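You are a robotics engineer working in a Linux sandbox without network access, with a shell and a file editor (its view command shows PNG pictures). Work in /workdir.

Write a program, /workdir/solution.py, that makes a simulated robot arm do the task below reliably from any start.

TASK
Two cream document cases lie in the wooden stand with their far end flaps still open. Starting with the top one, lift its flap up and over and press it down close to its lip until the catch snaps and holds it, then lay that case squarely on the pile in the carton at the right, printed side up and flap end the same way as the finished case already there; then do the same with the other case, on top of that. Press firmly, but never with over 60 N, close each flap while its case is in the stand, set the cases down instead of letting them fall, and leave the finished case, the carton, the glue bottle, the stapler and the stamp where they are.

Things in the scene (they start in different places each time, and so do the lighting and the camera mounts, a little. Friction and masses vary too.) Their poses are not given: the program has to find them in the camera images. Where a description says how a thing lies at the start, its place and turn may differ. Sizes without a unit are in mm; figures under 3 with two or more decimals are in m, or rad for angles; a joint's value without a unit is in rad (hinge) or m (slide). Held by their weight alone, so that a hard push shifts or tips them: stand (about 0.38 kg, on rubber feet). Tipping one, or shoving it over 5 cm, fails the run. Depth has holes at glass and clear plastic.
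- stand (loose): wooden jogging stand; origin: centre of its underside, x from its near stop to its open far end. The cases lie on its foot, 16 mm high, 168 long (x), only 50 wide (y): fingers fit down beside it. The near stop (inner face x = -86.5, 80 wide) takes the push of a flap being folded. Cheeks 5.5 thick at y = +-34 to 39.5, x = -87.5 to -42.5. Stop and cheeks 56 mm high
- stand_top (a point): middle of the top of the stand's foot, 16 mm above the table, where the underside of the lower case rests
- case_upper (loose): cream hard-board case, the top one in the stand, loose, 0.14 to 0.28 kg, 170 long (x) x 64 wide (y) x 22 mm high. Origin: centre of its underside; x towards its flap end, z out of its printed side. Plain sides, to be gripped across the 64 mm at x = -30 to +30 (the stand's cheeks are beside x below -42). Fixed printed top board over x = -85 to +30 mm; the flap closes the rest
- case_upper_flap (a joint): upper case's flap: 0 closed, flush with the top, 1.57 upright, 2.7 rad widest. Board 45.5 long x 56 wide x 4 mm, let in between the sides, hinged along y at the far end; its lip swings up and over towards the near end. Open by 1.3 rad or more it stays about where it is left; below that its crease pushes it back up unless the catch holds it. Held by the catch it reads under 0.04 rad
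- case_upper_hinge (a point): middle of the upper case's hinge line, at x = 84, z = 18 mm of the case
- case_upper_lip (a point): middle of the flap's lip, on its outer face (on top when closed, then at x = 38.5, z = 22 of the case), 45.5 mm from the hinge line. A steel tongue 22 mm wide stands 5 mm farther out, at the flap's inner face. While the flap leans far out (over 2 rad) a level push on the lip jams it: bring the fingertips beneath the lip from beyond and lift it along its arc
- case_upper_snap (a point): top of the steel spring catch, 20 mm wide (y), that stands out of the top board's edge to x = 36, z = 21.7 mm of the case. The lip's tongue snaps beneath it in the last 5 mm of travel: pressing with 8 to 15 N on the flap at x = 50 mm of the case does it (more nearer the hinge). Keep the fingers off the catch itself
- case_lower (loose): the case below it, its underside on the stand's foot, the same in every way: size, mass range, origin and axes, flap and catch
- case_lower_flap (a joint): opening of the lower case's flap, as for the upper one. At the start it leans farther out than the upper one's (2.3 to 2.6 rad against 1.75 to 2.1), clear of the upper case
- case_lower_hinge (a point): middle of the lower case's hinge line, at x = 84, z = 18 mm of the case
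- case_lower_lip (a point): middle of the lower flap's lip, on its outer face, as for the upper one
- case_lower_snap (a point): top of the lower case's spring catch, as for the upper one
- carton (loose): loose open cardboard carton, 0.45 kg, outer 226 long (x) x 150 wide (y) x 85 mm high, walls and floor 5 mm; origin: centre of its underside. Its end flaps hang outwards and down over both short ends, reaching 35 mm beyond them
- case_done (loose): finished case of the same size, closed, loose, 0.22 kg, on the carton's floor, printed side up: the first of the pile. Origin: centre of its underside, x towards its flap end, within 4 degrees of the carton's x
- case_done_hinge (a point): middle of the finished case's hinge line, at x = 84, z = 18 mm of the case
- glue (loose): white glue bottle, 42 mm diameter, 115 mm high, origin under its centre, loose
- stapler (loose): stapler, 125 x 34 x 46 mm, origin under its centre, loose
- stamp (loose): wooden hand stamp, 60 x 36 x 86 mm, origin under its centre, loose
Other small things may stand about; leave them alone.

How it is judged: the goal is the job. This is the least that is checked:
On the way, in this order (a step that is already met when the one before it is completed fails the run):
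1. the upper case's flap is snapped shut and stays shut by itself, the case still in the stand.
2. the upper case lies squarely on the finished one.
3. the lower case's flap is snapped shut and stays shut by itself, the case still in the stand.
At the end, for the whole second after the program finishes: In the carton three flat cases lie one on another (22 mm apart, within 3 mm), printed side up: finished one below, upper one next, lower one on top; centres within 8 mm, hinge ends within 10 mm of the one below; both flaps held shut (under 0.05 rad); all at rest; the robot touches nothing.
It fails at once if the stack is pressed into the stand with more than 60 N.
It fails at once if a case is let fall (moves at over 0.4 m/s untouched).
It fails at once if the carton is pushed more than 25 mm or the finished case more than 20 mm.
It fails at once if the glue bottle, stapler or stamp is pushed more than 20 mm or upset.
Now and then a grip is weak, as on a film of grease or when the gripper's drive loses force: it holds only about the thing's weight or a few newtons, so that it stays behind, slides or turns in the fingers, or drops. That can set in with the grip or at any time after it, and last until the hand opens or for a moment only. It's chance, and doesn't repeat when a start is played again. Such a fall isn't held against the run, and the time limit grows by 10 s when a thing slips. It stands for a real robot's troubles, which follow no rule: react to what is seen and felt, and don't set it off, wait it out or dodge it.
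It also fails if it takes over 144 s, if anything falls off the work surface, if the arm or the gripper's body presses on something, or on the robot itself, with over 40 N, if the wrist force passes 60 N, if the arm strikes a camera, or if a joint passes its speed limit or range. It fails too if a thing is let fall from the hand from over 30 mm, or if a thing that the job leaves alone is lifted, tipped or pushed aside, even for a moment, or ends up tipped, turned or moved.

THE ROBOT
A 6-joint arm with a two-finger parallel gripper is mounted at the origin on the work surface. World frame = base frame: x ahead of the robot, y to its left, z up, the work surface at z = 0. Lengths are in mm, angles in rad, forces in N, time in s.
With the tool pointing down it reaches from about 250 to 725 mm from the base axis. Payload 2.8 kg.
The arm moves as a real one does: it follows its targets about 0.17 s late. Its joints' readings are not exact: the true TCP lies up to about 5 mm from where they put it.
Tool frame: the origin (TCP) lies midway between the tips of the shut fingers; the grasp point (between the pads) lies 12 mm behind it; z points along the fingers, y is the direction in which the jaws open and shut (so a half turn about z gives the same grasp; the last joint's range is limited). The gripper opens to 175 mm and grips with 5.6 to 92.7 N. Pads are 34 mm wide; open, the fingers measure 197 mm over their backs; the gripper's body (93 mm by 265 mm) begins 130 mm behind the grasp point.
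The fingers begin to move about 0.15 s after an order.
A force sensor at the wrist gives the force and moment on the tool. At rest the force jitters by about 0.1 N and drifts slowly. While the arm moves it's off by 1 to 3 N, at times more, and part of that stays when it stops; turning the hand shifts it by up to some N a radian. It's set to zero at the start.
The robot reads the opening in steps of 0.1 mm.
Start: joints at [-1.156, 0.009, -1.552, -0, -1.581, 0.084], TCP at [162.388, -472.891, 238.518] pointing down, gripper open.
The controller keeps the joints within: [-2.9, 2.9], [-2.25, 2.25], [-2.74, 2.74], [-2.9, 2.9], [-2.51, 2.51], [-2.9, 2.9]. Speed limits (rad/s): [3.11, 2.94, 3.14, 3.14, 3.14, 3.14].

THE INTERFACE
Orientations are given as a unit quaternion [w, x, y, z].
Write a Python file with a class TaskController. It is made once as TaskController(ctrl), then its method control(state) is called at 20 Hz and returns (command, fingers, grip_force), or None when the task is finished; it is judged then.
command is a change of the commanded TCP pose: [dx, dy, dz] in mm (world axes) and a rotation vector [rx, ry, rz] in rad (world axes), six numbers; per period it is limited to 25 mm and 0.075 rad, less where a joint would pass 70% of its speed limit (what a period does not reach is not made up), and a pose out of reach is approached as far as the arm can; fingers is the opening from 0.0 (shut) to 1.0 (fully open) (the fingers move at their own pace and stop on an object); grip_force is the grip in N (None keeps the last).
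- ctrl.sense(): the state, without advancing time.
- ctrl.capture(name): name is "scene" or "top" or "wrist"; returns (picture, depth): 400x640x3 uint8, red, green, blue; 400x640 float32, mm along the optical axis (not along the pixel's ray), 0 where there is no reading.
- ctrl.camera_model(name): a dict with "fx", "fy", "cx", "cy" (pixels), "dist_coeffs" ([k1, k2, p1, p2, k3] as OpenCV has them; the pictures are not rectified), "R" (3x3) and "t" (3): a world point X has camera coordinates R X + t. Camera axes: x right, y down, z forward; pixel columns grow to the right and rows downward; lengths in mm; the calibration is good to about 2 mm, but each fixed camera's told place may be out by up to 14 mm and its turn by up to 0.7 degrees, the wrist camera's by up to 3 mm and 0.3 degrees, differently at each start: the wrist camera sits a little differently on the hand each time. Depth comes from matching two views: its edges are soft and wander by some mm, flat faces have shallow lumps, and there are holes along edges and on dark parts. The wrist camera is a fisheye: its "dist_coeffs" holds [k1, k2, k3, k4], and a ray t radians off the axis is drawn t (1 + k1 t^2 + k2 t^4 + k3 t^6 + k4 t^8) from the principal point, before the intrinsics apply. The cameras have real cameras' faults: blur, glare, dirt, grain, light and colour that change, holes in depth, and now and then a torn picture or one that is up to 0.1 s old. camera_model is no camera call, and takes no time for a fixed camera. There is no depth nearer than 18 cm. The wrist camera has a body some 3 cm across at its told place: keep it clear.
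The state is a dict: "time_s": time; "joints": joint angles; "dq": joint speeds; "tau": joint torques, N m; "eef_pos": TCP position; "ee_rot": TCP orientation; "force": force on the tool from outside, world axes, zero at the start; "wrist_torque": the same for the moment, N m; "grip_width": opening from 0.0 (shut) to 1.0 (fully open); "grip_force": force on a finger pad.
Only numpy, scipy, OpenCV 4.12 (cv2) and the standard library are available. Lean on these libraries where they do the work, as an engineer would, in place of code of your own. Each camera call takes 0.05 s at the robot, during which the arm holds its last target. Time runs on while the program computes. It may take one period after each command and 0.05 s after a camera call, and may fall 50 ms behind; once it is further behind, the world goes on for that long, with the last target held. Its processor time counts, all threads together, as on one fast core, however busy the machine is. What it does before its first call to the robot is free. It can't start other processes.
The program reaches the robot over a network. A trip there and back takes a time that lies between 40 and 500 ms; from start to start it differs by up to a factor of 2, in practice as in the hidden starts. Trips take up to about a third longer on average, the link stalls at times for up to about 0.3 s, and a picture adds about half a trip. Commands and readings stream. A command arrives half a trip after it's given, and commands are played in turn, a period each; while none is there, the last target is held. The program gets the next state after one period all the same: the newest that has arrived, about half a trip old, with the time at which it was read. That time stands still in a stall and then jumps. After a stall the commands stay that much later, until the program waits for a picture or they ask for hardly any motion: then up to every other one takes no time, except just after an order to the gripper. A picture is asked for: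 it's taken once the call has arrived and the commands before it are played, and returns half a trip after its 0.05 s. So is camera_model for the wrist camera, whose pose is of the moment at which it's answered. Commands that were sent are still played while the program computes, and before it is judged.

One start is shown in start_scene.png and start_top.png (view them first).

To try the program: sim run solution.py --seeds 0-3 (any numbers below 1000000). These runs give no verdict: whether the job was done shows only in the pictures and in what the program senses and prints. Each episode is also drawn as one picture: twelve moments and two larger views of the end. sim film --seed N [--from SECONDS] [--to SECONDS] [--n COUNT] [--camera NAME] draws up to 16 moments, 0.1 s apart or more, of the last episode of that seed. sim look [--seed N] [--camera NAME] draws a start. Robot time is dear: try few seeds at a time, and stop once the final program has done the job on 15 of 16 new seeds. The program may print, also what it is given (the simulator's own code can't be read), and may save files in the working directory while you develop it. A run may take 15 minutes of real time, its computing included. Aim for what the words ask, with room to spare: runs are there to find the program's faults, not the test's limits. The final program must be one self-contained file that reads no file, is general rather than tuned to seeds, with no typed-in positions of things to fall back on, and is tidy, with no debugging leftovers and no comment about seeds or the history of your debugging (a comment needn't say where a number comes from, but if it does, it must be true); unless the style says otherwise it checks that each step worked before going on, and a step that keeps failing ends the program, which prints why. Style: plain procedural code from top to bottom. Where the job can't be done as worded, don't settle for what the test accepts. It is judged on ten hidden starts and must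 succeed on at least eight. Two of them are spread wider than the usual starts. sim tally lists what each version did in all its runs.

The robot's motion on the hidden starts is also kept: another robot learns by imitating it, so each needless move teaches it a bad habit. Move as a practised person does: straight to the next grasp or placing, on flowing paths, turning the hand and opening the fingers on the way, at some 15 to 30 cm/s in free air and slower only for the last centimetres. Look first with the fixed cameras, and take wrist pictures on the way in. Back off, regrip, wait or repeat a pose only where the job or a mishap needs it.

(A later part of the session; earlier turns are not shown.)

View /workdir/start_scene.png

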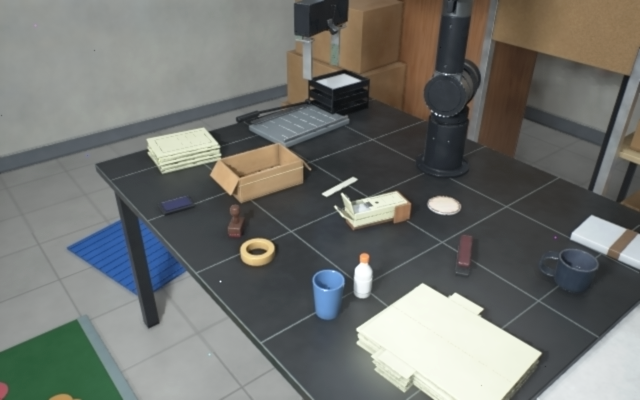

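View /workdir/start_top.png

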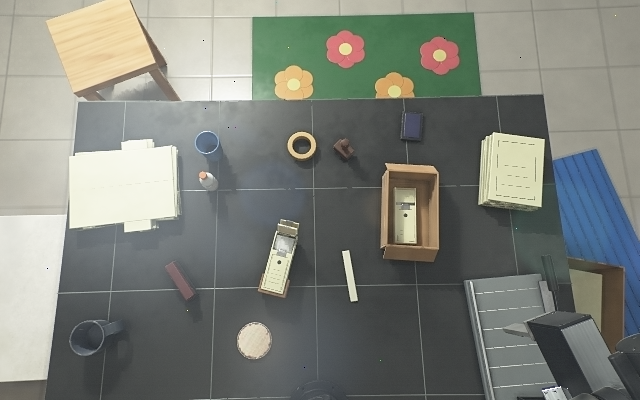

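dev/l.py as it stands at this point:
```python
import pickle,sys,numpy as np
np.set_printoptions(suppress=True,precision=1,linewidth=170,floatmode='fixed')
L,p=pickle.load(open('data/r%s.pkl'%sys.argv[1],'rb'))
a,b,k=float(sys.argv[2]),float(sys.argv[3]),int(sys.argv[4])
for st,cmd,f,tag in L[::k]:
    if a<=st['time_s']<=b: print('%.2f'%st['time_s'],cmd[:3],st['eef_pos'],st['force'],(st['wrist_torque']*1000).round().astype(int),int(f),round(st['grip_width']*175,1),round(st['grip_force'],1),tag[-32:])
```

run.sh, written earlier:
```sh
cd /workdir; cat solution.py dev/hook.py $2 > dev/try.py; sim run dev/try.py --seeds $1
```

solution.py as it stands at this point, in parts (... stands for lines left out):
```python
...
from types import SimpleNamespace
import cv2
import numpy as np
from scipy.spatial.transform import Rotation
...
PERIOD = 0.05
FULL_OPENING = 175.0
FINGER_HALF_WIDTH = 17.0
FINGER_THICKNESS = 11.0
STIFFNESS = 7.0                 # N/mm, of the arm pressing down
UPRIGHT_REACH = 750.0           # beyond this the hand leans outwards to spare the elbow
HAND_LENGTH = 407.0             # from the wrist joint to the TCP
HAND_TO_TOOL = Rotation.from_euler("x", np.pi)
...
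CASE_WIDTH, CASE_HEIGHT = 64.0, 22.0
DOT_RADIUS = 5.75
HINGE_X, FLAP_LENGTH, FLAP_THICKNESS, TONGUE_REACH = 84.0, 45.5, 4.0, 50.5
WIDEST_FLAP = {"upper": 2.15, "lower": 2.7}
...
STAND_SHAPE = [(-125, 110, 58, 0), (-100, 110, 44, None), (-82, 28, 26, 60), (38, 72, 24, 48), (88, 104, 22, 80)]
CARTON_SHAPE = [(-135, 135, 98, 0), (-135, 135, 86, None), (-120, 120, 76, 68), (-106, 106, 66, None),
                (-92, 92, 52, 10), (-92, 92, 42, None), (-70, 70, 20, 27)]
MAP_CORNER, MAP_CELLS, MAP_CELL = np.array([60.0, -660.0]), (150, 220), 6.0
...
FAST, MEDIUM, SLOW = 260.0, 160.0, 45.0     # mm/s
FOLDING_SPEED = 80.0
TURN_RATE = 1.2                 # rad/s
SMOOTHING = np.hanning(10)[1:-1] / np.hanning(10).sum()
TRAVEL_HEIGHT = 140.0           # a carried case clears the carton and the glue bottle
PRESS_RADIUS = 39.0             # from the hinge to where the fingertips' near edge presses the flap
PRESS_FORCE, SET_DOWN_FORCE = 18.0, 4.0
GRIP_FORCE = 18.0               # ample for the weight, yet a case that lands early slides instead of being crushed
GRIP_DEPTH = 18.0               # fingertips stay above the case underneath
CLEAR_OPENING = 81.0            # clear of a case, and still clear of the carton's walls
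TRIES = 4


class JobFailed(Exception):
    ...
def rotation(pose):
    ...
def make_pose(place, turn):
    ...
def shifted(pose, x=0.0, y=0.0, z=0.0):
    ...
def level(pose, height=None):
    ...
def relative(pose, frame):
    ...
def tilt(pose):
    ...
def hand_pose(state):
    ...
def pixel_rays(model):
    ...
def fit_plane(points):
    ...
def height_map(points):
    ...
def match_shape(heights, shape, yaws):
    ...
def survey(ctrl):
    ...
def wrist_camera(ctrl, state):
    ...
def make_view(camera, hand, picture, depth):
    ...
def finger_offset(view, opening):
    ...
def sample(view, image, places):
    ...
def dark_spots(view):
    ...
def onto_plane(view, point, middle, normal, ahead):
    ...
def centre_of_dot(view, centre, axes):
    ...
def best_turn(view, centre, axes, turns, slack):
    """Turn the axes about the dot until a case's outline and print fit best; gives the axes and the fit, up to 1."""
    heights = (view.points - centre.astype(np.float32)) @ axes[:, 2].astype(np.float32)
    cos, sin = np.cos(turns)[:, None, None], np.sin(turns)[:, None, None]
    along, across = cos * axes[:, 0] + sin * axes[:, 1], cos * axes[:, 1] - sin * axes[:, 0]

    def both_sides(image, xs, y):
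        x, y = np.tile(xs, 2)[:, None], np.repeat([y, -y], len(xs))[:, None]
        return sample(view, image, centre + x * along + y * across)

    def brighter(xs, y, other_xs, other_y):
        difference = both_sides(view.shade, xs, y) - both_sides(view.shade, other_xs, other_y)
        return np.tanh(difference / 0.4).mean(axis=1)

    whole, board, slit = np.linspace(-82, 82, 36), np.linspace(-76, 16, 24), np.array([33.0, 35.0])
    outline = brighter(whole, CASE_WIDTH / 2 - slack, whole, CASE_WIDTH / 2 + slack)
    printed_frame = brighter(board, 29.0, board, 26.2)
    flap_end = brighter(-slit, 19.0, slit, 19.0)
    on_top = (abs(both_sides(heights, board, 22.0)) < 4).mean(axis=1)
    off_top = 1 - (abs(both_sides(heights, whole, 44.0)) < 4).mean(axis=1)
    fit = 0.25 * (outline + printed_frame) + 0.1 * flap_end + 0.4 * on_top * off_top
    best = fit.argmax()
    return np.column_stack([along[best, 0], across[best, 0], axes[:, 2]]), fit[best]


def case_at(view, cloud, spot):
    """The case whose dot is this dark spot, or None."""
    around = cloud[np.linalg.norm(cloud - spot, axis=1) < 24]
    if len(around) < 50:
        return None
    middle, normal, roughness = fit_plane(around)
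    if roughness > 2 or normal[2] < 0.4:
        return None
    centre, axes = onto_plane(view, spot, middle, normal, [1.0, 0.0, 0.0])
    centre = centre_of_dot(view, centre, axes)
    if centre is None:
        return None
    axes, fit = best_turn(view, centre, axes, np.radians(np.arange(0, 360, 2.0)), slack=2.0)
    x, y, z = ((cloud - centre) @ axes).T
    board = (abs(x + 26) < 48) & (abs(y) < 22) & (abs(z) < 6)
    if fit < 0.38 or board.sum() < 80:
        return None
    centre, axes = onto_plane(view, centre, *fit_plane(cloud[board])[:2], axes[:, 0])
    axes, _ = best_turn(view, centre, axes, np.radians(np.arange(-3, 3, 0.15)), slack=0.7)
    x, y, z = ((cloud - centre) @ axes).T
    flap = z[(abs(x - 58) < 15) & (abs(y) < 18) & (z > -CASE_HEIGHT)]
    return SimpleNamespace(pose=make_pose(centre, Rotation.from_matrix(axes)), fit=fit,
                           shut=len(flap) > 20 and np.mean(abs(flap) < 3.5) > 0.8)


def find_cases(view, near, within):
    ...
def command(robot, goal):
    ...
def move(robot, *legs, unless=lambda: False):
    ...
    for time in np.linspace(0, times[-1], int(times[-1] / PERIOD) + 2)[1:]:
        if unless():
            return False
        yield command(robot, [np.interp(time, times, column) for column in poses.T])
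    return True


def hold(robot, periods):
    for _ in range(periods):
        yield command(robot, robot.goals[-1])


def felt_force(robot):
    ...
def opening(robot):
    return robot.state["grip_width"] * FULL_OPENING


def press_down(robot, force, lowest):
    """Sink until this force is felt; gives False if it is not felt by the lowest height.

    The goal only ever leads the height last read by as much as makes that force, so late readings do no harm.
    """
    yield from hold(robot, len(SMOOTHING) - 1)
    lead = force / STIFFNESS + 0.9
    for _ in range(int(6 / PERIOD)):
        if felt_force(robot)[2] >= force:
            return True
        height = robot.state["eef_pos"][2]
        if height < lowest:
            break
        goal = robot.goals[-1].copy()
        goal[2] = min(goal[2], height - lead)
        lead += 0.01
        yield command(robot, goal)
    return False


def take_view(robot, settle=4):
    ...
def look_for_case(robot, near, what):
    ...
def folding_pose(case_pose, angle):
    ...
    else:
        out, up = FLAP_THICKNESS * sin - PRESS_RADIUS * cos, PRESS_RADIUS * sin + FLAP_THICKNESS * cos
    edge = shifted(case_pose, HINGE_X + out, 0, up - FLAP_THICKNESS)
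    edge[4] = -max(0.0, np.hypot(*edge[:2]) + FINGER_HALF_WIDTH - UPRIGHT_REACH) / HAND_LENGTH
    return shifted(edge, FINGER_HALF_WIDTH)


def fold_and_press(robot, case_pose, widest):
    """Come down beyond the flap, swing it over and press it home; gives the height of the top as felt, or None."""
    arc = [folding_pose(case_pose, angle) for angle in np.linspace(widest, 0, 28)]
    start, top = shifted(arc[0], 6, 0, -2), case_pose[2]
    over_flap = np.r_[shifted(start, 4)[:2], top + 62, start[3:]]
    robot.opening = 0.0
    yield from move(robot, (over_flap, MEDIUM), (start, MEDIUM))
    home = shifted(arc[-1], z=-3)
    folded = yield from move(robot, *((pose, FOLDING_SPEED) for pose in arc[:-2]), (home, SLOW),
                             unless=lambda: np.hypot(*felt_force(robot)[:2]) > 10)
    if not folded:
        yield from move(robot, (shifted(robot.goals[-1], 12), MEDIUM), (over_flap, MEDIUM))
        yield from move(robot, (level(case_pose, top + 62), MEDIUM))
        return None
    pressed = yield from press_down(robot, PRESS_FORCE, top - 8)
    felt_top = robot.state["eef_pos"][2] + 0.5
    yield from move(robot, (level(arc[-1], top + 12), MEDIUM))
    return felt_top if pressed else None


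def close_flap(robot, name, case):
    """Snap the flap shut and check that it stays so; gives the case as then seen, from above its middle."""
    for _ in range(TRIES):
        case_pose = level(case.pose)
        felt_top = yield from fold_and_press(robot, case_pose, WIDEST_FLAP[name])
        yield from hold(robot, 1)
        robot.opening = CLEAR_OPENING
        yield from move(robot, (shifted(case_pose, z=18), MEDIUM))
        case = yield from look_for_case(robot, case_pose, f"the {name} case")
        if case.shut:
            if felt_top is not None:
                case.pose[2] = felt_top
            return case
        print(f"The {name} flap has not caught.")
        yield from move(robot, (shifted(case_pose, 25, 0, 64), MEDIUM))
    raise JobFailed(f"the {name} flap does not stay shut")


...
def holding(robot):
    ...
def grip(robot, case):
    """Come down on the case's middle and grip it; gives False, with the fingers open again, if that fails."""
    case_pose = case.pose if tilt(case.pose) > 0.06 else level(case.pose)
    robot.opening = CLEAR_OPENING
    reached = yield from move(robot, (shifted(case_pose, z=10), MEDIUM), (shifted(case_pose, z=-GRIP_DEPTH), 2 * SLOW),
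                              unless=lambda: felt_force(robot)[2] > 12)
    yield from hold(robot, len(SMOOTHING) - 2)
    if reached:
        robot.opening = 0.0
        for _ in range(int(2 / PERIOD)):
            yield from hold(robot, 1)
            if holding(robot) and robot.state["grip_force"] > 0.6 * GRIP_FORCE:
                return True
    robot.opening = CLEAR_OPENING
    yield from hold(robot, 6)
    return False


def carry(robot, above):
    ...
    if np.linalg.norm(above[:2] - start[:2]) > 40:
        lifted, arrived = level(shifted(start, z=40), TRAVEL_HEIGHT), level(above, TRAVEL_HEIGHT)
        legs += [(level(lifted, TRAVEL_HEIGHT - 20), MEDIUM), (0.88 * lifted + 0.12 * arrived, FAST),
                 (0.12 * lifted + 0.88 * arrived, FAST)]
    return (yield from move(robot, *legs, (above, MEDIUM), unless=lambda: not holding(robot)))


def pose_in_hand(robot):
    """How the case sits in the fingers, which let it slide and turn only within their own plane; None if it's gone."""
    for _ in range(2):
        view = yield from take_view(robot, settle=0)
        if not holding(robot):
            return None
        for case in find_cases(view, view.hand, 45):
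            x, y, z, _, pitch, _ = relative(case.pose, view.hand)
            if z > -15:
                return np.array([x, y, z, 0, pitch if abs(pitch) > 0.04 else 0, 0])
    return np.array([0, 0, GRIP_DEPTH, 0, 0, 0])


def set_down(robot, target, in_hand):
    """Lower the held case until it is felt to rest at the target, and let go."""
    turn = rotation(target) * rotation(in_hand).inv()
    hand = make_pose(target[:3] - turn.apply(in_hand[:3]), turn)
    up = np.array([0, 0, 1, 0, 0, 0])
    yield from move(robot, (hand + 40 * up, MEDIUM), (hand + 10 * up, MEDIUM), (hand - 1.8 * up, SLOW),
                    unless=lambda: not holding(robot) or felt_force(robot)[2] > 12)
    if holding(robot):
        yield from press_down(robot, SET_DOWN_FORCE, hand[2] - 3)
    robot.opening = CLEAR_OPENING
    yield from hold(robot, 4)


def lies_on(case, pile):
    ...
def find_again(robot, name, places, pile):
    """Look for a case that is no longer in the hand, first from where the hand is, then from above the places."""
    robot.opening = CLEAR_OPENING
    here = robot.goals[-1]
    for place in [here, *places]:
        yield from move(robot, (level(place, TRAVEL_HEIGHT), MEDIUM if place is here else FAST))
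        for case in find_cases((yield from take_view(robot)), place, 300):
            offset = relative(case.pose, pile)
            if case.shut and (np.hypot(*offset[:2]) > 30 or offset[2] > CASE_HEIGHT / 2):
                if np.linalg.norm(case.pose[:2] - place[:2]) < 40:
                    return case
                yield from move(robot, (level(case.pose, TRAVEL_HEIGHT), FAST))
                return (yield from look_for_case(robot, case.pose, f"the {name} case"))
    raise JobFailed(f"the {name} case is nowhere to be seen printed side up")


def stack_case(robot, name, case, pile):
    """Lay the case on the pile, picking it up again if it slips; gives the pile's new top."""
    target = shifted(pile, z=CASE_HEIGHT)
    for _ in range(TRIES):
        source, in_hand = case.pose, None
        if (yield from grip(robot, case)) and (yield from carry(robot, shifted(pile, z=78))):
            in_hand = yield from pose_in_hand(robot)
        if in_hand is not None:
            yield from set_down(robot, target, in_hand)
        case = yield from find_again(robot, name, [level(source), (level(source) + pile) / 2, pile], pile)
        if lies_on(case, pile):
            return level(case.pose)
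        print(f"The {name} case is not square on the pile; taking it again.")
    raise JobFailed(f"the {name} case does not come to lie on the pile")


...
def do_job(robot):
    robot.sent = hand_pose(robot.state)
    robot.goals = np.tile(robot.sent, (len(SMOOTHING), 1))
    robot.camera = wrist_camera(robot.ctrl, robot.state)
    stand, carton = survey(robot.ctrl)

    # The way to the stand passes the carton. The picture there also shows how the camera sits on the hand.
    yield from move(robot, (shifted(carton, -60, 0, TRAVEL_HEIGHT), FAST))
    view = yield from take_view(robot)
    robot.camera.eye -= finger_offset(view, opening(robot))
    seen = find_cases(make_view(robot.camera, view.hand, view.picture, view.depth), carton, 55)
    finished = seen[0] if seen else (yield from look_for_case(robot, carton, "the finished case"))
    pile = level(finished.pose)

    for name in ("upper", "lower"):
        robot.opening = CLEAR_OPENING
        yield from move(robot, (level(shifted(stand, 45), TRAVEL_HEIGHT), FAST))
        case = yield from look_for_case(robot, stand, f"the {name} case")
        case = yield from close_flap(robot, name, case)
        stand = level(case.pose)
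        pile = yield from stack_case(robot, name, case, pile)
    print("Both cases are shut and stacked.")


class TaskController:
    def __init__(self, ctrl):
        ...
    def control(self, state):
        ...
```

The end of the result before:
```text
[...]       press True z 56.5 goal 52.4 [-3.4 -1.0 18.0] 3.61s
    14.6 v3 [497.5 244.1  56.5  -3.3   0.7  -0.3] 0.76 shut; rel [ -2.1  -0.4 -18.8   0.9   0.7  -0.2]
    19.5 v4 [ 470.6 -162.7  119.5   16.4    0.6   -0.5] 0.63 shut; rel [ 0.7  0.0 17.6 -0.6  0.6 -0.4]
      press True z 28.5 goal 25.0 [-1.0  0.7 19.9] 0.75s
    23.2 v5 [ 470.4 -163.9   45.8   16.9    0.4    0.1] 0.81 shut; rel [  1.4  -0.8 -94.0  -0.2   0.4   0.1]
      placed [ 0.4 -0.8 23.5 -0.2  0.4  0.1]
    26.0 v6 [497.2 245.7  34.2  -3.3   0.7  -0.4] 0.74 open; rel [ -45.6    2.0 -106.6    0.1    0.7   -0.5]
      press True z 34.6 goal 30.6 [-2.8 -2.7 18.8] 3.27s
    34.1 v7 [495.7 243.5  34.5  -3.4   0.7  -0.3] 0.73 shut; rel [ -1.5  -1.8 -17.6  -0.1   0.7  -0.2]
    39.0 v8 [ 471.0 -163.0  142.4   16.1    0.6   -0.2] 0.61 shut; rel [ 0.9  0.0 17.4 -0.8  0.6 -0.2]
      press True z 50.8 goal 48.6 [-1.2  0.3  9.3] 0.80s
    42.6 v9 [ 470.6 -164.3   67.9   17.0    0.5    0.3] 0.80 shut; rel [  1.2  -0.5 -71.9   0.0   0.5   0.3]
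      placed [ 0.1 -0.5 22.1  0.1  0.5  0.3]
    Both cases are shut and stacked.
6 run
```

```bash
cd /workdir; python - <<'E'
s=open('solution.py').read()
def rep(a,b,n=1):
    global s
    assert s.count(a)>=1,a
    s=s.replace(a,b)
rep('''    The goal only ever leads the height last read by as much as makes that force, so late readings do no harm.
    """
    yield from hold(robot, len(SMOOTHING) - 1)
    lead = force / STIFFNESS + 0.9
''','''    The goal leads the height last read by little more than it takes to make that force, so late readings do no harm.
    """
    yield from hold(robot, len(SMOOTHING) - 3)
    lead = 1.4 * force / STIFFNESS + 0.7
''')
rep('''        goal = robot.goals[-1].copy()
        goal[2] = min(goal[2], height - lead)
        lead += 0.01
        yield command(robot, goal)
''','''        robot.goals[:, 2] -= np.clip(robot.goals[-1, 2] - (height - lead), 0, 0.6)
        yield from hold(robot, 1)
''')
rep("home = shifted(arc[-1], z=-3)","home = shifted(arc[-1], z=-1.5)")
rep("(hand - 1.8 * up, SLOW)","(hand - 1.3 * up, SLOW)")
rep('''    """Snap the flap shut and check that it stays so; gives the case as then seen, from above its middle."""''',
'''    """Snap the flap shut and check that it stays so; gives the case as then seen and how much higher it was felt."""''')
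rep('''            if felt_top is not None:
                case.pose[2] = felt_top
            return case
''','''            return case, 0.0 if felt_top is None else felt_top - case.pose[2]
''')
rep('''        case = yield from close_flap(robot, name, case)
''','''        case, height_error = yield from close_flap(robot, name, case)
        for place in (robot.camera.eye, case.pose, pile):
            place[2] += height_error
''')
open('solution.py','w').write(s)
E
cat > dev/inj.py <<'E'
_I=SimpleNamespace(n=0,left=0,done=0,t0=None,a=None)
def inject(robot,st,tag,r):
    # PLAN[name] = list of (fraction of the way or 'stay'/'above'/'slide', ) one per case
    plan=PLAN.get(_D.name,[])
    if 'fold_and_press' in tag and _I.done: _I.n+=1;_I.done=0;_I.a=None
    if _I.n>=len(plan): return r
    kind=plan[_I.n]
    if 'carry' in tag and _I.a is None: _I.a=robot.sent.copy()
    if not _I.done and _I.a is not None:
        d=np.linalg.norm(robot.sent[:2]-_I.a[:2]);up=robot.sent[2]-_I.a[2]
        go=(kind[0]=='d' and d>kind[1]) or (kind[0]=='z' and up>=kind[1]) or (kind[0]=='t' and kind[1] in tag)
        if go: _I.done=1;_I.left=kind[2];print('  INJECT',kind,'%.1f'%st['time_s'])
    if _I.left>0:
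        _I.left-=1
        if robot.opening==0: return r[0],65.5/175,r[2]
    return r
E
cat > dev/plan.py <<'E'
PLAN={'000':[('z',0,12),('d',170,6)],'044':[('z',45,6),('t','pose_in_hand',6)],'843':[('d',20,6),('d',110,6)]}
E
sh dev/run.sh 0,2,4 "dev/inj.py dev/plan.py"
```

```text
seed 0: ran (50.27 s, 0.63 s of it while the program computed)
  peaks (forces smoothed over 0.04 s; joint_speed as a share of its limit): {'wrist_N': 33.46, 'joint_speed': 0.3}
  printed:
    name 000
    shape [447.0 159.0 -15.0] 4.0
    shape [ 423.0 -249.0   15.0] 13.9
    fingers [-2.2 -0.2  0.0]
    3.2 v1 [ 412.1 -244.1   23.7    9.9    0.2    0.4] 0.70 shut; rel [  51.2    8.5 -117.2   -5.0    0.3    0.5]
    6.0 v2 [439.0 160.5  59.9 -12.8   0.2  -0.1] 0.56 open; rel [-53.5  -0.2 -80.3   2.3   0.3  -0.1]
      press True z 56.8 goal 52.6 [-4.4 -0.8 19.9] 1.75s
    11.7 v3 [435.1 159.1  58.2 -11.7   0.4  -0.2] 0.75 shut; rel [ -3.8  -2.0 -19.6   1.1   0.4  -0.1]
      INJECT ('z', 0, 12) 13.0
    15.3 v4 [436.2 158.8  57.7 -11.6   0.4   0.1] 0.72 shut; [ 407.7 -247.4   22.6    9.7    0.3   -0.6] 0.63 shut; rel [ -0.2 148.4 -82.9  -7.9   0.4   0.1]
    17.0 v5 [437.6 161.5  58.1 -11.8   0.2   0.0] 0.72 shut; rel [  1.0   4.1 -82.3  -0.2   0.2   0.0]
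      placed [ 94.5 395.3  35.2 -21.7   0.2   0.0]
    The upper case is not square on the pile; taking it again.
    21.9 v6 [ 410.6 -243.6  119.2   10.8    0.5   -0.1] 0.59 shut; rel [-1.4 -0.2 16.9  0.9  0.5 -0.1]
      press True z 29.6 goal 26.7 [-3.7 -0.0 20.5] 0.65s
    25.3 v7 [ 412.7 -244.5   46.6   10.8    0.3    0.4] 0.69 shut; rel [ -0.7  -0.9 -93.1   0.9   0.3   0.3]
      placed [ 0.5 -0.5 23.7  0.9  0.3  0.4]
    28.0 v8 [436.5 163.0  35.5 -12.8   0.3  -0.5] 0.63 open; rel [ -44.1    5.1 -105.2   -1.0    0.3   -0.5]
      press True z 34.9 goal 30.7 [-3.3 -0.3 21.5] 1.40s
    34.1 v9 [432.6 158.7  35.4 -12.6   0.5  -0.1] 0.77 shut; rel [ -3.3  -4.8 -18.0   0.2   0.5  -0.0]
      INJECT ('d', 170, 6) 36.9
    38.9 v10 [420.0 -40.2  20.2  -6.0   0.2   0.2] 0.75 shut; [ 412.1 -244.5   45.7   10.9    0.3    0.7] 0.72 shut; rel [  41.8  192.1 -120.2  -16.4    0.3    0.2]
    40.8 v11 [417.9 -40.8  19.3  -6.0   0.2   0.4] 0.75 shut; rel [  -2.2   -0.2 -120.9    0.1    0.3    0.3]
      placed [ 43.1 199.1 -27.3 -16.8   0.2   0.4]
    The lower case is not square on the pile; taking it again.
    45.5 v12 [ 413.1 -243.6  137.9   10.9    4.3    0.0] 0.61 shut; rel [ 1.2 -0.2 12.0  0.2  4.3  0.0]
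      press True z 56.6 goal 55.2 [-0.1  0.9  4.5] 0.75s
    48.7 v13 [ 412.7 -244.4   69.0   10.9    0.3    0.3] 0.71 shut; rel [  0.5  -0.2 -71.0   0.2   0.4   0.2]
      placed [ 0.1  0.1 22.4  0.1  0.3  0.3]
    Both cases are shut and stacked.
seed 2: ran (45.21 s, 0.62 s of it while the program computed)
  peaks (forces smoothed over 0.04 s; joint_speed as a share of its limit): {'wrist_N': 32.3, 'joint_speed': 0.26}
  printed:
    name 044
    shape [459.0 189.0   0.0] 4.4
    shape [ 501.0 -189.0   22.5] 12.8
    fingers [-2.5 -0.2  0.0]
    3.5 v1 [ 482.5 -193.4   24.4   23.6    0.0    0.1] 0.77 shut; rel [  42.1    3.6 -116.4    1.2    0.1    0.2]
    6.2 v2 [442.3 183.8  58.7   0.6   0.5  -0.3] 0.63 open; rel [-62.1  -4.8 -81.7   0.7   0.6  -0.3]
      press True z 56.8 goal 52.5 [-4.2 -1.4 18.9] 1.51s
    11.6 v3 [439.9 182.6  57.6   0.1   0.5  -0.0] 0.78 shut; rel [ -2.7  -0.8 -19.0  -0.4   0.5   0.0]
      INJECT ('z', 45, 6) 13.4
    15.3 v4 [441.5 183.7  56.8   0.7   0.4  -0.3] 0.79 shut; [ 477.9 -195.3   23.7   23.5    0.6   -0.5] 0.76 shut; rel [ 22.8 198.3 -83.8 -11.8   0.5  -0.3]
    17.3 v5 [439.9 185.0  57.9   0.3   0.4  -0.2] 0.80 shut; rel [ -1.3   2.3 -82.5  -0.3   0.4  -0.2]
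      placed [112.1 363.9  33.8 -23.2   0.4  -0.2]
    The upper case is not square on the pile; taking it again.
    22.1 v6 [ 481.8 -192.8  120.5   23.9    0.4   -0.1] 0.60 shut; rel [-0.4 -0.1 17.0  0.4  0.3 -0.0]
      press True z 29.4 goal 27.8 [-1.8  0.6 12.3] 0.75s
    25.6 v7 [ 482.7 -193.8   46.8   23.4    0.2   -0.0] 0.75 shut; rel [ -0.1  -0.7 -92.8  -0.1   0.2  -0.1]
      placed [ 0.1 -0.4 22.7 -0.2  0.2 -0.0]
    28.1 v8 [439.6 183.9  35.3   0.9   0.6  -0.2] 0.72 open; rel [ -45.2    1.9 -105.4    0.9    0.6   -0.2]
      press True z 34.9 goal 30.6 [-4.0 -1.0 21.6] 1.25s
    34.1 v9 [437.1 182.7  35.3   1.4   0.4  -0.1] 0.73 shut; rel [ -2.8  -0.9 -17.8   0.5   0.4  -0.1]
    37.4 v10 [438.0 180.8  36.0   0.6   0.4   0.2] 0.58 shut; rel [  -1.1   36.4 -103.8   -3.1    0.4    0.3]
      placed [107.7 361.5 -10.9 -22.8   0.4   0.2]
    The lower case is not square on the pile; taking it again.
      INJECT ('t', 'pose_in_hand', 6) 41.6
    43.7 v12 [ 481.9 -193.1   68.7   25.1    0.1    0.4] 0.77 shut; rel [ -0.5   1.0 -71.3   1.7   0.1   0.4]
      placed [-0.5  0.9 21.8  1.7  0.1  0.4]
    Both cases are shut and stacked.
seed 4: ran (24.45 s, 0.58 s of it while the program computed)
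  peaks (forces smoothed over 0.04 s; joint_speed as a share of its limit): {'wrist_N': 25.85, 'joint_speed': 0.33}
  printed:
    name 843
    shape [573.0  -3.0 -22.5] 5.1
    shape [ 537.0 -237.0    7.5] 13.9
    fingers [-0.2  0.5  0.0]
    3.9 v1 [ 538.9 -227.5   20.4   12.3    0.3    0.6] 0.78 shut; rel [  63.5    9.9 -120.4    4.9    0.4    0.6]
    6.3 v2 [580.8  -6.0  55.0 -19.3   0.6   0.0] 0.71 open; rel [-37.2   0.5 -85.6   3.3   0.7   0.0]
      press True z 56.4 goal 52.2 [-2.5 -0.4 18.4] 0.90s
    11.4 v3 [578.6  -5.2  53.9 -18.0   0.5  -0.2] 0.73 shut; rel [ -2.4   0.7 -19.0   1.3   0.5  -0.1]
      INJECT ('d', 20, 6) 13.6
    17.1 v5 [ 536.5 -227.5   24.1   11.9    0.4    0.3] 0.83 shut; [580.7  -5.3  36.0 -18.4   0.6   0.2] 0.75 open; rel [  -2.1    0.6 -115.7   -0.5    0.4    0.3]
    19.3 v6 [ 533.1 -227.8   22.3   11.3    0.6    0.4] 0.83 shut; [577.9  -5.9  33.5 -18.2   0.6  -0.1] 0.75 open; rel [  26.1 -224.8 -118.2   29.3    0.6    0.4]
    21.1 v7 [578.5  -7.5  36.0 -17.7   0.4   0.1] 0.65 open; [ 535.4 -229.8   24.4   11.3    0.1    0.1] 0.53 shut; rel [  14.0  108.8 -104.3  -14.9    0.4    0.1]
    22.9 v8 [ 536.8 -227.7   23.4   11.4    0.3    0.4] 0.79 shut; [579.4  -5.3  35.2 -18.2   0.6  -0.2] 0.77 open; rel [  -2.7   -0.0 -117.0   -1.0    0.4    0.4]
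    Stopping: the upper case is nowhere to be seen printed side up.
seed 0 drawn, picture: /workdir/pics/film_24_0.png
seed 2 drawn, picture: /workdir/pics/film_24_2.png
seed 4 drawn, picture: /workdir/pics/film_24_4.png
3 run
```

```bash
cd /workdir; python dev/l.py 044 35 38 1; cat > dev/w.py <<'E'
import pickle,sys,numpy as np,cv2
L,V=pickle.load(open('data/r%s.pkl'%sys.argv[1],'rb'))
o=[V[int(i)][5][:,:,::-1] for i in sys.argv[2:]]
if len(o)%2:o.append(o[0]*0)
cv2.imwrite('pics/a.png',np.vstack([np.hstack(o[i:i+2]) for i in range(0,len(o),2)]))
E
python dev/w.py 843 4 5 6 7; sim film --seed 4 --from 13.4 --to 15.5 --n 12
```

View /workdir/pics/a.png

```text
35.02 [437.1 182.7  17.4] [437.5 182.7  35.1] [-0.5  1.0 -0.4] [-24  14 -10] 0 80.9 0.0 stack_case/grip/hold
35.07 [437.1 182.7  17.4] [437.1 182.5  30.9] [-0.5  0.9 -0.8] [-44   9  -5] 0 80.9 0.0 stack_case/grip/hold
35.12 [437.1 182.7  17.4] [436.8 182.4  27.0] [-0.3  1.0 -0.7] [-37  18 -21] 0 80.9 0.0 stack_case/grip/hold
35.17 [437.1 182.7  17.4] [436.6 182.3  23.8] [-0.4  1.1 -0.8] [-30  13   4] 0 80.9 0.0 stack_case/grip/hold
35.22 [437.1 182.7  17.4] [436.5 182.2  21.3] [ 0.2  0.6 -0.4] [-27  22   6] 0 80.9 0.0 stack_case/grip/hold
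35.27 [437.1 182.7  17.4] [436.5 182.2  19.7] [ 0.2  0.8 -0.3] [-47  14  15] 0 80.9 0.0 stack_case/grip/hold
35.32 [437.1 182.7  17.4] [436.6 182.3  18.7] [ 0.1  1.0 -0.3] [-15  23 -16] 0 80.9 0.0 stack_case/grip/hold
35.37 [437.1 182.7  17.4] [436.8 182.4  18.3] [-0.1  0.9 -0.3] [-20   8   4] 0 78.1 0.0 stack_case/grip/hold
35.42 [437.1 182.7  17.4] [437.0 182.5  18.1] [-0.3  0.7 -0.2] [-24   4  -7] 0 69.0 0.0 stack_case/grip/hold
35.47 [437.1 182.7  17.5] [437.1 182.6  18.1] [-0.6  1.4  0.8] [-55  33 -23] 0 63.9 18.0 stack_case/carry/move
35.52 [437.1 182.7  18.0] [437.1 182.6  18.1] [-0.9  0.9  1.8] [ 37 208   6] 0 63.9 18.0 stack_case/carry/move
35.57 [437.1 182.7  19.5] [437.1 182.6  18.1] [-1.1  0.9  2.2] [ 31 224   1] 0 63.9 18.0 stack_case/carry/move
35.61 [437.1 182.7  22.2] [437.1 182.6  18.1] [-1.3  0.7  3.3] [ -3 348  15] 0 63.9 18.0 stack_case/carry/move
35.67 [437.1 182.7  26.6] [437.1 182.6  18.1] [-1.3  0.8  3.6] [  1 326  -3] 0 63.9 18.0 stack_case/carry/move
35.72 [437.1 182.7  32.4] [437.1 182.6  18.1] [-1.7  0.6  4.7] [-23 450 -18] 0 63.9 18.0 stack_case/carry/move
35.77 [437.1 182.7  39.3] [437.1 182.6  18.1] [-1.6  0.8  4.9] [-21 434  -8] 0 63.9 18.0 stack_case/carry/move
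35.82 [437.1 182.7  46.9] [437.1 182.6  18.1] [-2.2  0.6  6.1] [-77 580  -6] 0 63.9 18.0 stack_case/carry/move
35.87 [437.1 182.7  54.8] [437.3 182.6  18.0] [-0.2  0.3  1.9] [-244   67  -12] 0 63.9 18.0 stack_case/carry/move
35.92 [437.1 182.7  62.7] [437.3 182.6  17.8] [0.1 0.1 1.5] [-232  -64  -17] 0 63.9 18.0 stack_case/carry/move
35.97 [437.1 182.7  70.6] [437.3 182.6  17.8] [0.1 0.1 1.3] [-209  -57   -7] 0 63.9 18.0 stack_case/carry/move
36.02 [437.1 182.7  78.6] [437.3 182.6  17.8] [0.1 0.1 1.3] [-212  -67    1] 0 63.9 18.0 stack_case/carry/move
36.07 [437.1 182.7  86.5] [436.9 182.5  17.9] [ 0.3  1.5 -2.6] [  68 -122    8] 0 63.9 18.0 stack_case/carry/move
36.12 [437.1 182.6  94.4] [435.6 181.8  19.0] [-0.0  1.6 -3.8] [  54 -109  -37] 0 63.9 18.0 stack_case/carry/move
36.17 [437.1 182.0 102.2] [434.6 181.2  22.2] [-0.6  1.4 -3.6] [ 2 38 10] 0 63.9 18.0 stack_case/carry/move
36.22 [437.4 180.1 109.7] [434.6 181.2  27.5] [-0.1  0.6 -3.3] [-81  44  -4] 0 63.9 18.0 stack_case/carry/move
36.27 [437.9 176.0 116.6] [435.3 181.6  34.4] [-1.3  1.3 -1.3] [15 53 13] 0 61.9 1.9 stack_case/carry/move
36.31 [438.6 169.8 123.0] [436.1 182.0  41.0] [-0.4  1.5 -0.5] [-20  20  -8] 81 40.8 0.0 stack_case/find_again/move
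36.37 [439.5 162.3 128.5] [437.0 182.5  50.6] [0.0 1.6 0.1] [ -3 -17 -11] 81 14.1 0.0 k_case/find_again/take_view/hold
36.41 [440.4 155.0 133.0] [437.4 182.7  57.3] [-0.1  0.5 -0.7] [ -9  -8 -25] 81 5.9 0.0 k_case/find_again/take_view/hold
36.47 [441.1 149.3 136.3] [437.6 182.8  66.6] [-0.3  0.5 -0.5] [ -2  -2 -15] 81 1.8 0.0 k_case/find_again/take_view/hold
36.51 [441.5 146.0 138.4] [437.6 182.8  73.1] [-0.5  0.8 -0.1] [-10  10   2] 81 0.7 0.0 k_case/find_again/take_view/hold
36.57 [441.7 144.6 139.5] [437.6 182.8  82.2] [-0.2  1.2  0.0] [ -4  -3 -21] 81 0.4 0.0 k_case/find_again/take_view/hold
36.62 [441.7 144.3 139.9] [437.6 182.8  90.1] [-0.3  1.0 -0.1] [ -9   2 -20] 81 0.4 0.0 k_case/find_again/take_view/hold
36.67 [441.7 144.3 140.0] [437.5 182.6  97.8] [-0.2  1.8  0.8] [ 57  11 -10] 81 0.4 0.0 k_case/find_again/take_view/hold
36.72 [441.7 144.3 140.0] [437.5 181.4 105.2] [-0.2  2.3 -0.1] [122  46  -3] 81 0.4 0.0 k_case/find_again/take_view/hold
36.77 [441.7 144.3 140.0] [437.8 178.3 112.3] [-0.6  2.8  0.2] [166  43  -3] 81 0.4 0.0 k_case/find_again/take_view/hold
36.81 [441.7 144.3 140.0] [438.3 174.3 117.7] [-0.3  2.4  0.4] [79 32 -1] 81 2.3 0.0 k_case/find_again/take_view/hold
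36.87 [441.7 144.3 140.0] [439.2 167.4 124.6] [ 0.4  1.3 -0.0] [11 32  8] 81 12.4 0.0 k_case/find_again/take_view/hold
36.92 [441.7 144.4 139.8] [440.1 161.2 129.5] [-0.3  0.3  0.7] [-79   1  -3] 81 23.8 0.0 stack_case/grip/move
37.52 [441.7 144.7 138.9] [441.5 144.4 140.0] [-0.2  1.3  0.1] [-25   7  -1] 81 80.9 0.0 stack_case/grip/move
37.58 [441.6 145.6 136.8] [441.6 144.4 140.1] [-0.1  1.3  0.2] [-18  21   3] 81 80.9 0.0 stack_case/grip/move
37.63 [441.4 147.0 133.1] [441.7 144.3 140.2] [-0.1  1.2  0.3] [-15  12 -10] 81 80.9 0.0 stack_case/grip/move
37.68 [441.2 149.0 127.9] [441.7 144.3 140.2] [-0.1  1.2  0.2] [-33  11   9] 81 80.9 0.0 stack_case/grip/move
37.73 [441.0 151.6 121.3] [441.7 144.2 140.2] [-0.2  1.2  0.1] [-25  13  -3] 81 80.9 0.0 stack_case/grip/move
37.77 [440.7 154.4 114.1] [441.7 144.2 140.2] [-0.0  1.1  0.1] [-36  18   3] 81 80.9 0.0 stack_case/grip/move
37.83 [440.4 157.2 106.7] [441.7 144.2 140.3] [-0.0  1.2  0.2] [-19   6  -8] 81 80.9 0.0 stack_case/grip/move
37.88 [440.1 160.1  99.4] [441.7 144.2 140.3] [-0.1  1.1  0.2] [-31  11 -10] 81 80.9 0.0 stack_case/grip/move
37.93 [439.8 162.9  92.0] [441.7 144.2 140.3] [-0.0  1.2  0.2] [-34  17   5] 81 80.9 0.0 stack_case/grip/move
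37.98 [439.5 165.8  84.6] [441.7 144.2 140.3] [-0.0  1.2  0.3] [-26  24 -10] 81 80.9 0.0 stack_case/grip/move
picture: /workdir/pics/part_0_4.png
```

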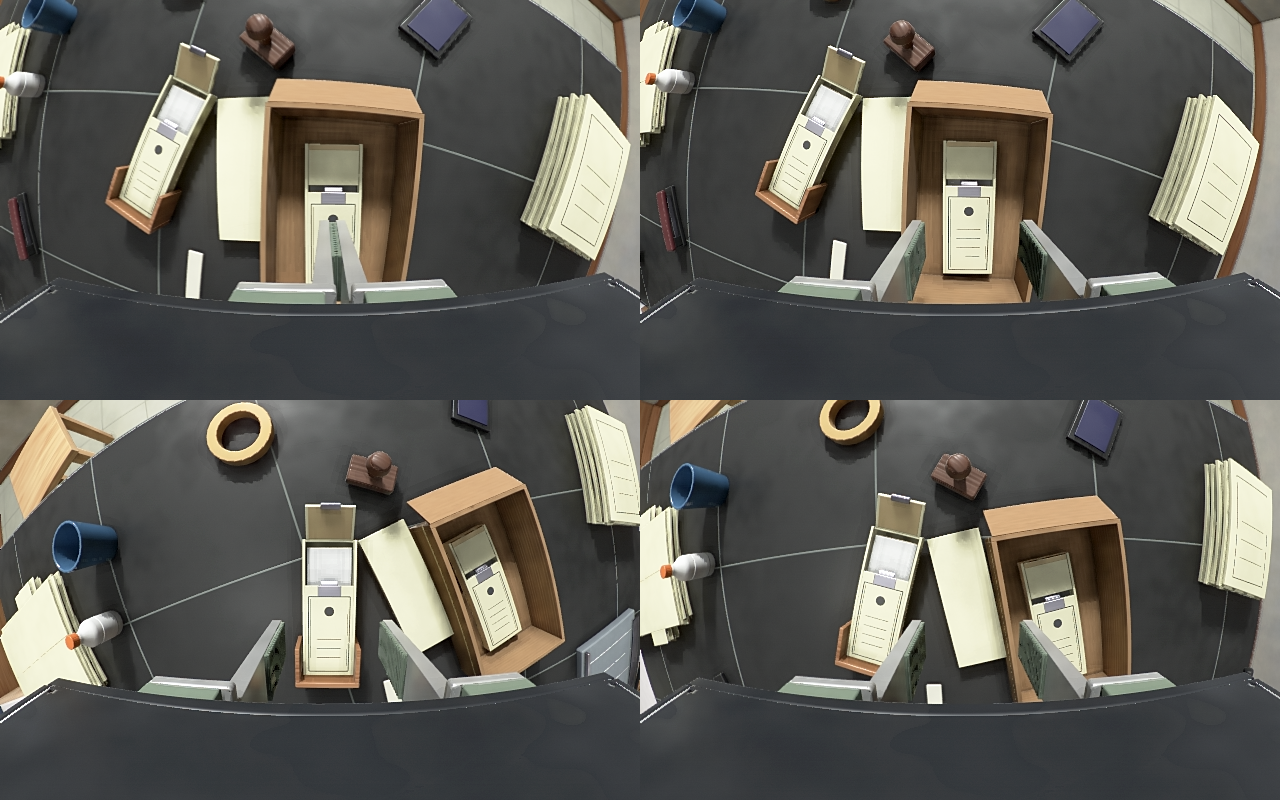

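```bash
cd /workdir; cat > dev/stress.py <<'E'
import sys,glob,pickle;sys.path.insert(0,'.')
from solution import *
import solution as S
rng=np.random.default_rng(0)
np.set_printoptions(suppress=True,precision=2)
def deg(im,k):
    f=im.astype(np.float32)
    if k=='blur': f=cv2.GaussianBlur(f,(0,0),2.0)
    if k=='bright': f=f*1.5+25
    if k=='dark': f=f*.35+rng.normal(0,5,f.shape)
    if k=='glare':
        y,x=np.indices(f.shape[:2]);f=f+(130*np.exp(-((x-330)**2+(y-225)**2)/2/70**2))[...,None]
    if k=='dirt':
        y,x=np.indices(f.shape[:2])
        for i in range(4):
            c=rng.uniform([290,150],[380,290]);f=f*(1-.5*np.exp(-((x-c[0])**2+(y-c[1])**2)/2/rng.uniform(3,12)**2))[...,None]
    return f.clip(0,255).astype(np.uint8)
res={};rays=None
for f in sorted(glob.glob('data/r*.pkl'))[:8]:
    L,V=pickle.load(open(f,'rb'))
    for i,(t,m,ax,eye,hand,im,z) in enumerate(V[1:]):
        if rays is None: rays=pixel_rays(m)
        cam=SimpleNamespace(model=m,rays=rays,axes=ax,eye=eye)
        c0=find_cases(make_view(cam,hand,im,z),hand,90)
        if not c0: continue
        c0=c0[0]
        for k in('blur','bright','dark','glare','dirt'):
            c=find_cases(make_view(cam,hand,deg(im,k),z),c0.pose,55)
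            res.setdefault(k,[]).append((np.linalg.norm((c[0].pose-c0.pose)[:2]),abs(np.degrees(c[0].pose[3]-c0.pose[3])),c[0].fit,len(c),int(f[6:9])) if c else (np.nan,)*4+(int(f[6:9]),))
for k,r in res.items():
    r=np.array(r);ok=~np.isnan(r[:,0]);print(k,len(r),'miss',r[~ok,4],'max',r[ok,:4].max(0),'p90',np.percentile(r[ok,:2],90,axis=0),'minfit',r[ok,2].min().round(2),'bad',r[ok][(r[ok,0]>3)|(r[ok,1]>3)])
E
python dev/stress.py
cat > dev/reach.py <<'E'
def do_job(robot):
    robot.sent = hand_pose(robot.state)
    robot.goals = np.tile(robot.sent, (len(SMOOTHING), 1))
    yield from move(robot,(np.array([600,0,140,0,0,0.]),FAST))
    for x,p in((750,0),(780,0),(800,-.12),(830,-.2)):
        yield from move(robot,(np.array([x,0,140,0,p,0.]),MEDIUM));yield from hold(robot,22)
        print(x,_fmt(hand_pose(robot.state)),robot.state['joints'])
E
sh dev/run.sh 8 dev/reach.py
```

```text
blur 74 miss [843.] max [0.84 1.5  0.79 1.  ] p90 [0.13 0.8 ] minfit 0.45 bad []
bright 74 miss [0. 0. 0. 0. 0. 0. 0.] max [0.19 1.55 0.79 2.  ] p90 [0.11 0.9 ] minfit 0.48 bad []
dark 74 miss [] max [0.11 1.25 0.81 1.  ] p90 [0.08 0.68] minfit 0.52 bad []
glare 74 miss [0. 0. 0. 0. 0. 0. 0. 0. 0. 0. 0. 0.] max [  0.29 180.1    0.75   2.  ] p90 [0.12 0.8 ] minfit 0.42 bad [[  0.13 180.1    0.42   1.   843.  ]]
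dirt 74 miss [] max [  1.16 178.9    0.83   2.  ] p90 [0.27 0.15] minfit 0.52 bad [[  0.   178.9    0.52   1.   331.  ]]
seed 8: ran (9.93 s)
  peaks (forces smoothed over 0.04 s; joint_speed as a share of its limit): {'wrist_N': 1.82, 'joint_speed': 0.25}
  printed:
    name 794
    750 [750.0   0.8 141.5   0.1  -0.1   0.0] [ 0.1  0.8 -0.7  0.0 -1.6  0.1]
    780 [779.8  -0.0 140.9  -0.0  -0.1   0.0] [ 0.1  1.0 -0.5  0.0 -1.7  0.1]
    800 [799.6  -1.7 139.0  -0.1  -6.8  -0.0] [ 0.1  0.8 -0.7 -0.0 -1.5  0.1]
    830 [829.9  -0.1 140.3   0.0 -11.5  -0.0] [ 0.1  0.8 -0.8 -0.0 -1.4  0.1]
seed 8 drawn, picture: /workdir/pics/film_25_8.png
1 run
```

```bash
cd /workdir; python - <<'E'
s=open('solution.py').read()
def rep(a,b,n=1):
    global s
    assert s.count(a)>=1,a
    s=s.replace(a,b)
rep('''    flap_end = brighter(-slit, 19.0, slit, 19.0)
''','''    slit_depth = np.nan_to_num(both_sides(heights, -slit, 19.0) - both_sides(heights, slit, 19.0))
    flap_end = brighter(-slit, 19.0, slit, 19.0) + np.tanh(slit_depth / 2).mean(axis=1)
''')
rep("np.array([33.0, 35.0])","np.linspace(32.5, 35.5, 3)")
rep("fit = 0.25 * (outline + printed_frame) + 0.1 * flap_end + 0.4 * on_top * off_top","fit = 0.22 * (outline + printed_frame) + 0.1 * flap_end + 0.36 * on_top * off_top")
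rep("fit < 0.38","fit < 0.35")
rep("GRIP_FORCE = 18.0 ","GRIP_FORCE = 15.0 ")
rep("hand[2] - 3)","hand[2] - 2.5)")
rep('''def hold(robot, periods):''','''def travel_to(robot, pose):
    """Go over to a pose at travelling height, easing off for the last centimetres so that a picture can follow."""
    end = level(pose, TRAVEL_HEIGHT)
    way = end - robot.goals[-1]
    yield from move(robot, (end - way * 15 / max(np.linalg.norm(way[:3]), 15), FAST), (end, 2 * SLOW))


def hold(robot, periods):''')
rep("yield from move(robot, (shifted(carton, -60, 0, TRAVEL_HEIGHT), FAST))","yield from travel_to(robot, shifted(carton, -60))")
rep("yield from move(robot, (level(shifted(stand, 45), TRAVEL_HEIGHT), FAST))","yield from travel_to(robot, shifted(stand, 45))")
rep("yield from move(robot, (level(case.pose, TRAVEL_HEIGHT), FAST))","yield from travel_to(robot, case.pose)")
rep("yield from move(robot, (level(place, TRAVEL_HEIGHT), MEDIUM if place is here else FAST))","yield from travel_to(robot, place)")
rep("for place in [here, *places]:","for place in sorted([here, *places], key=lambda place: np.linalg.norm(place[:2] - here[:2])):")
rep('''        for _ in range(int(2 / PERIOD)):
''','''        deadline = robot.state["time_s"] + 1.6
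        while robot.state["time_s"] < deadline:
''')
open('solution.py','w').write(s)
E
python dev/stress.py
cat > dev/flip.py <<'E'
import sys,glob,pickle;sys.path.insert(0,'.')
from solution import *
rays=None;o=[]
for f in sorted(glob.glob('data/r*.pkl')):
    L,V=pickle.load(open(f,'rb'));r=[]
    for i,(t,m,ax,eye,hand,im,z) in enumerate(V[1:]):
        if rays is None: rays=pixel_rays(m)
        v=make_view(SimpleNamespace(model=m,rays=rays,axes=ax,eye=eye),hand,im,z)
        c=find_cases(v,hand,90)
        if c:
            c=c[0];A=rotation(c.pose).as_matrix()
            r.append('%.2f/%.2f'%(c.fit,best_turn(v,c.pose[:3],A,np.pi+np.radians(np.arange(-4,5.)),2.)[1]))
    print(f,*r)
E
python dev/flip.py
```

```text
blur 65 miss [843.] max [0.84 2.   0.81 2.  ] p90 [0.35 0.89] minfit 0.5 bad []
bright 65 miss [0. 0. 0. 0. 0. 0. 0.] max [0.19 1.55 0.82 2.  ] p90 [0.11 0.92] minfit 0.49 bad []
dark 65 miss [] max [0.11 1.25 0.83 2.  ] p90 [0.08 0.88] minfit 0.53 bad []
glare 65 miss [0. 0. 0. 0. 0. 0. 0. 0. 0. 0. 0. 0.] max [0.29 3.89 0.78 2.  ] p90 [0.13 0.75] minfit 0.42 bad [[  0.17   3.89   0.42   1.   843.  ]]
dirt 65 miss [] max [1.16 1.25 0.84 3.  ] p90 [0.35 0.33] minfit 0.54 bad []
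data/r000.pkl 0.73/0.32 0.60/0.34 0.78/0.34 0.75/0.35 0.63/0.28 0.72/0.31 0.65/0.36 0.79/0.34 0.76/0.31 0.77/0.37 0.65/0.29 0.75/0.32
data/r044.pkl 0.80/0.36 0.66/0.30 0.79/0.33 0.83/0.36 0.63/0.34 0.78/0.36 0.74/0.30 0.76/0.35 0.62/0.33 0.80/0.38 0.80/0.36
data/r331.pkl 0.76/0.30 0.80/0.39 0.61/0.33 0.74/0.37 0.78/0.29 0.77/0.35 0.60/0.33 0.77/0.41
data/r569.pkl 0.82/0.36 0.66/0.29 0.74/0.37 0.59/0.27 0.79/0.39 0.73/0.32 0.65/0.35 0.56/0.36 0.80/0.39
data/r736.pkl 0.80/0.37 0.77/0.30 0.80/0.36 0.62/0.33 0.82/0.39 0.79/0.32 0.79/0.37 0.61/0.33 0.82/0.37
data/r794.pkl
data/r815.pkl 0.84/0.35 0.74/0.31 0.79/0.36 0.63/0.33 0.83/0.37 0.76/0.28 0.75/0.37 0.63/0.31 0.77/0.37
data/r843.pkl 0.80/0.36 0.74/0.34 0.76/0.34 0.54/0.39 0.83/0.37 0.75/0.32 0.81/0.38
data/r971.pkl 0.85/0.36 0.74/0.32 0.79/0.35 0.64/0.35 0.83/0.38 0.76/0.25 0.75/0.35 0.65/0.32 0.81/0.37
```

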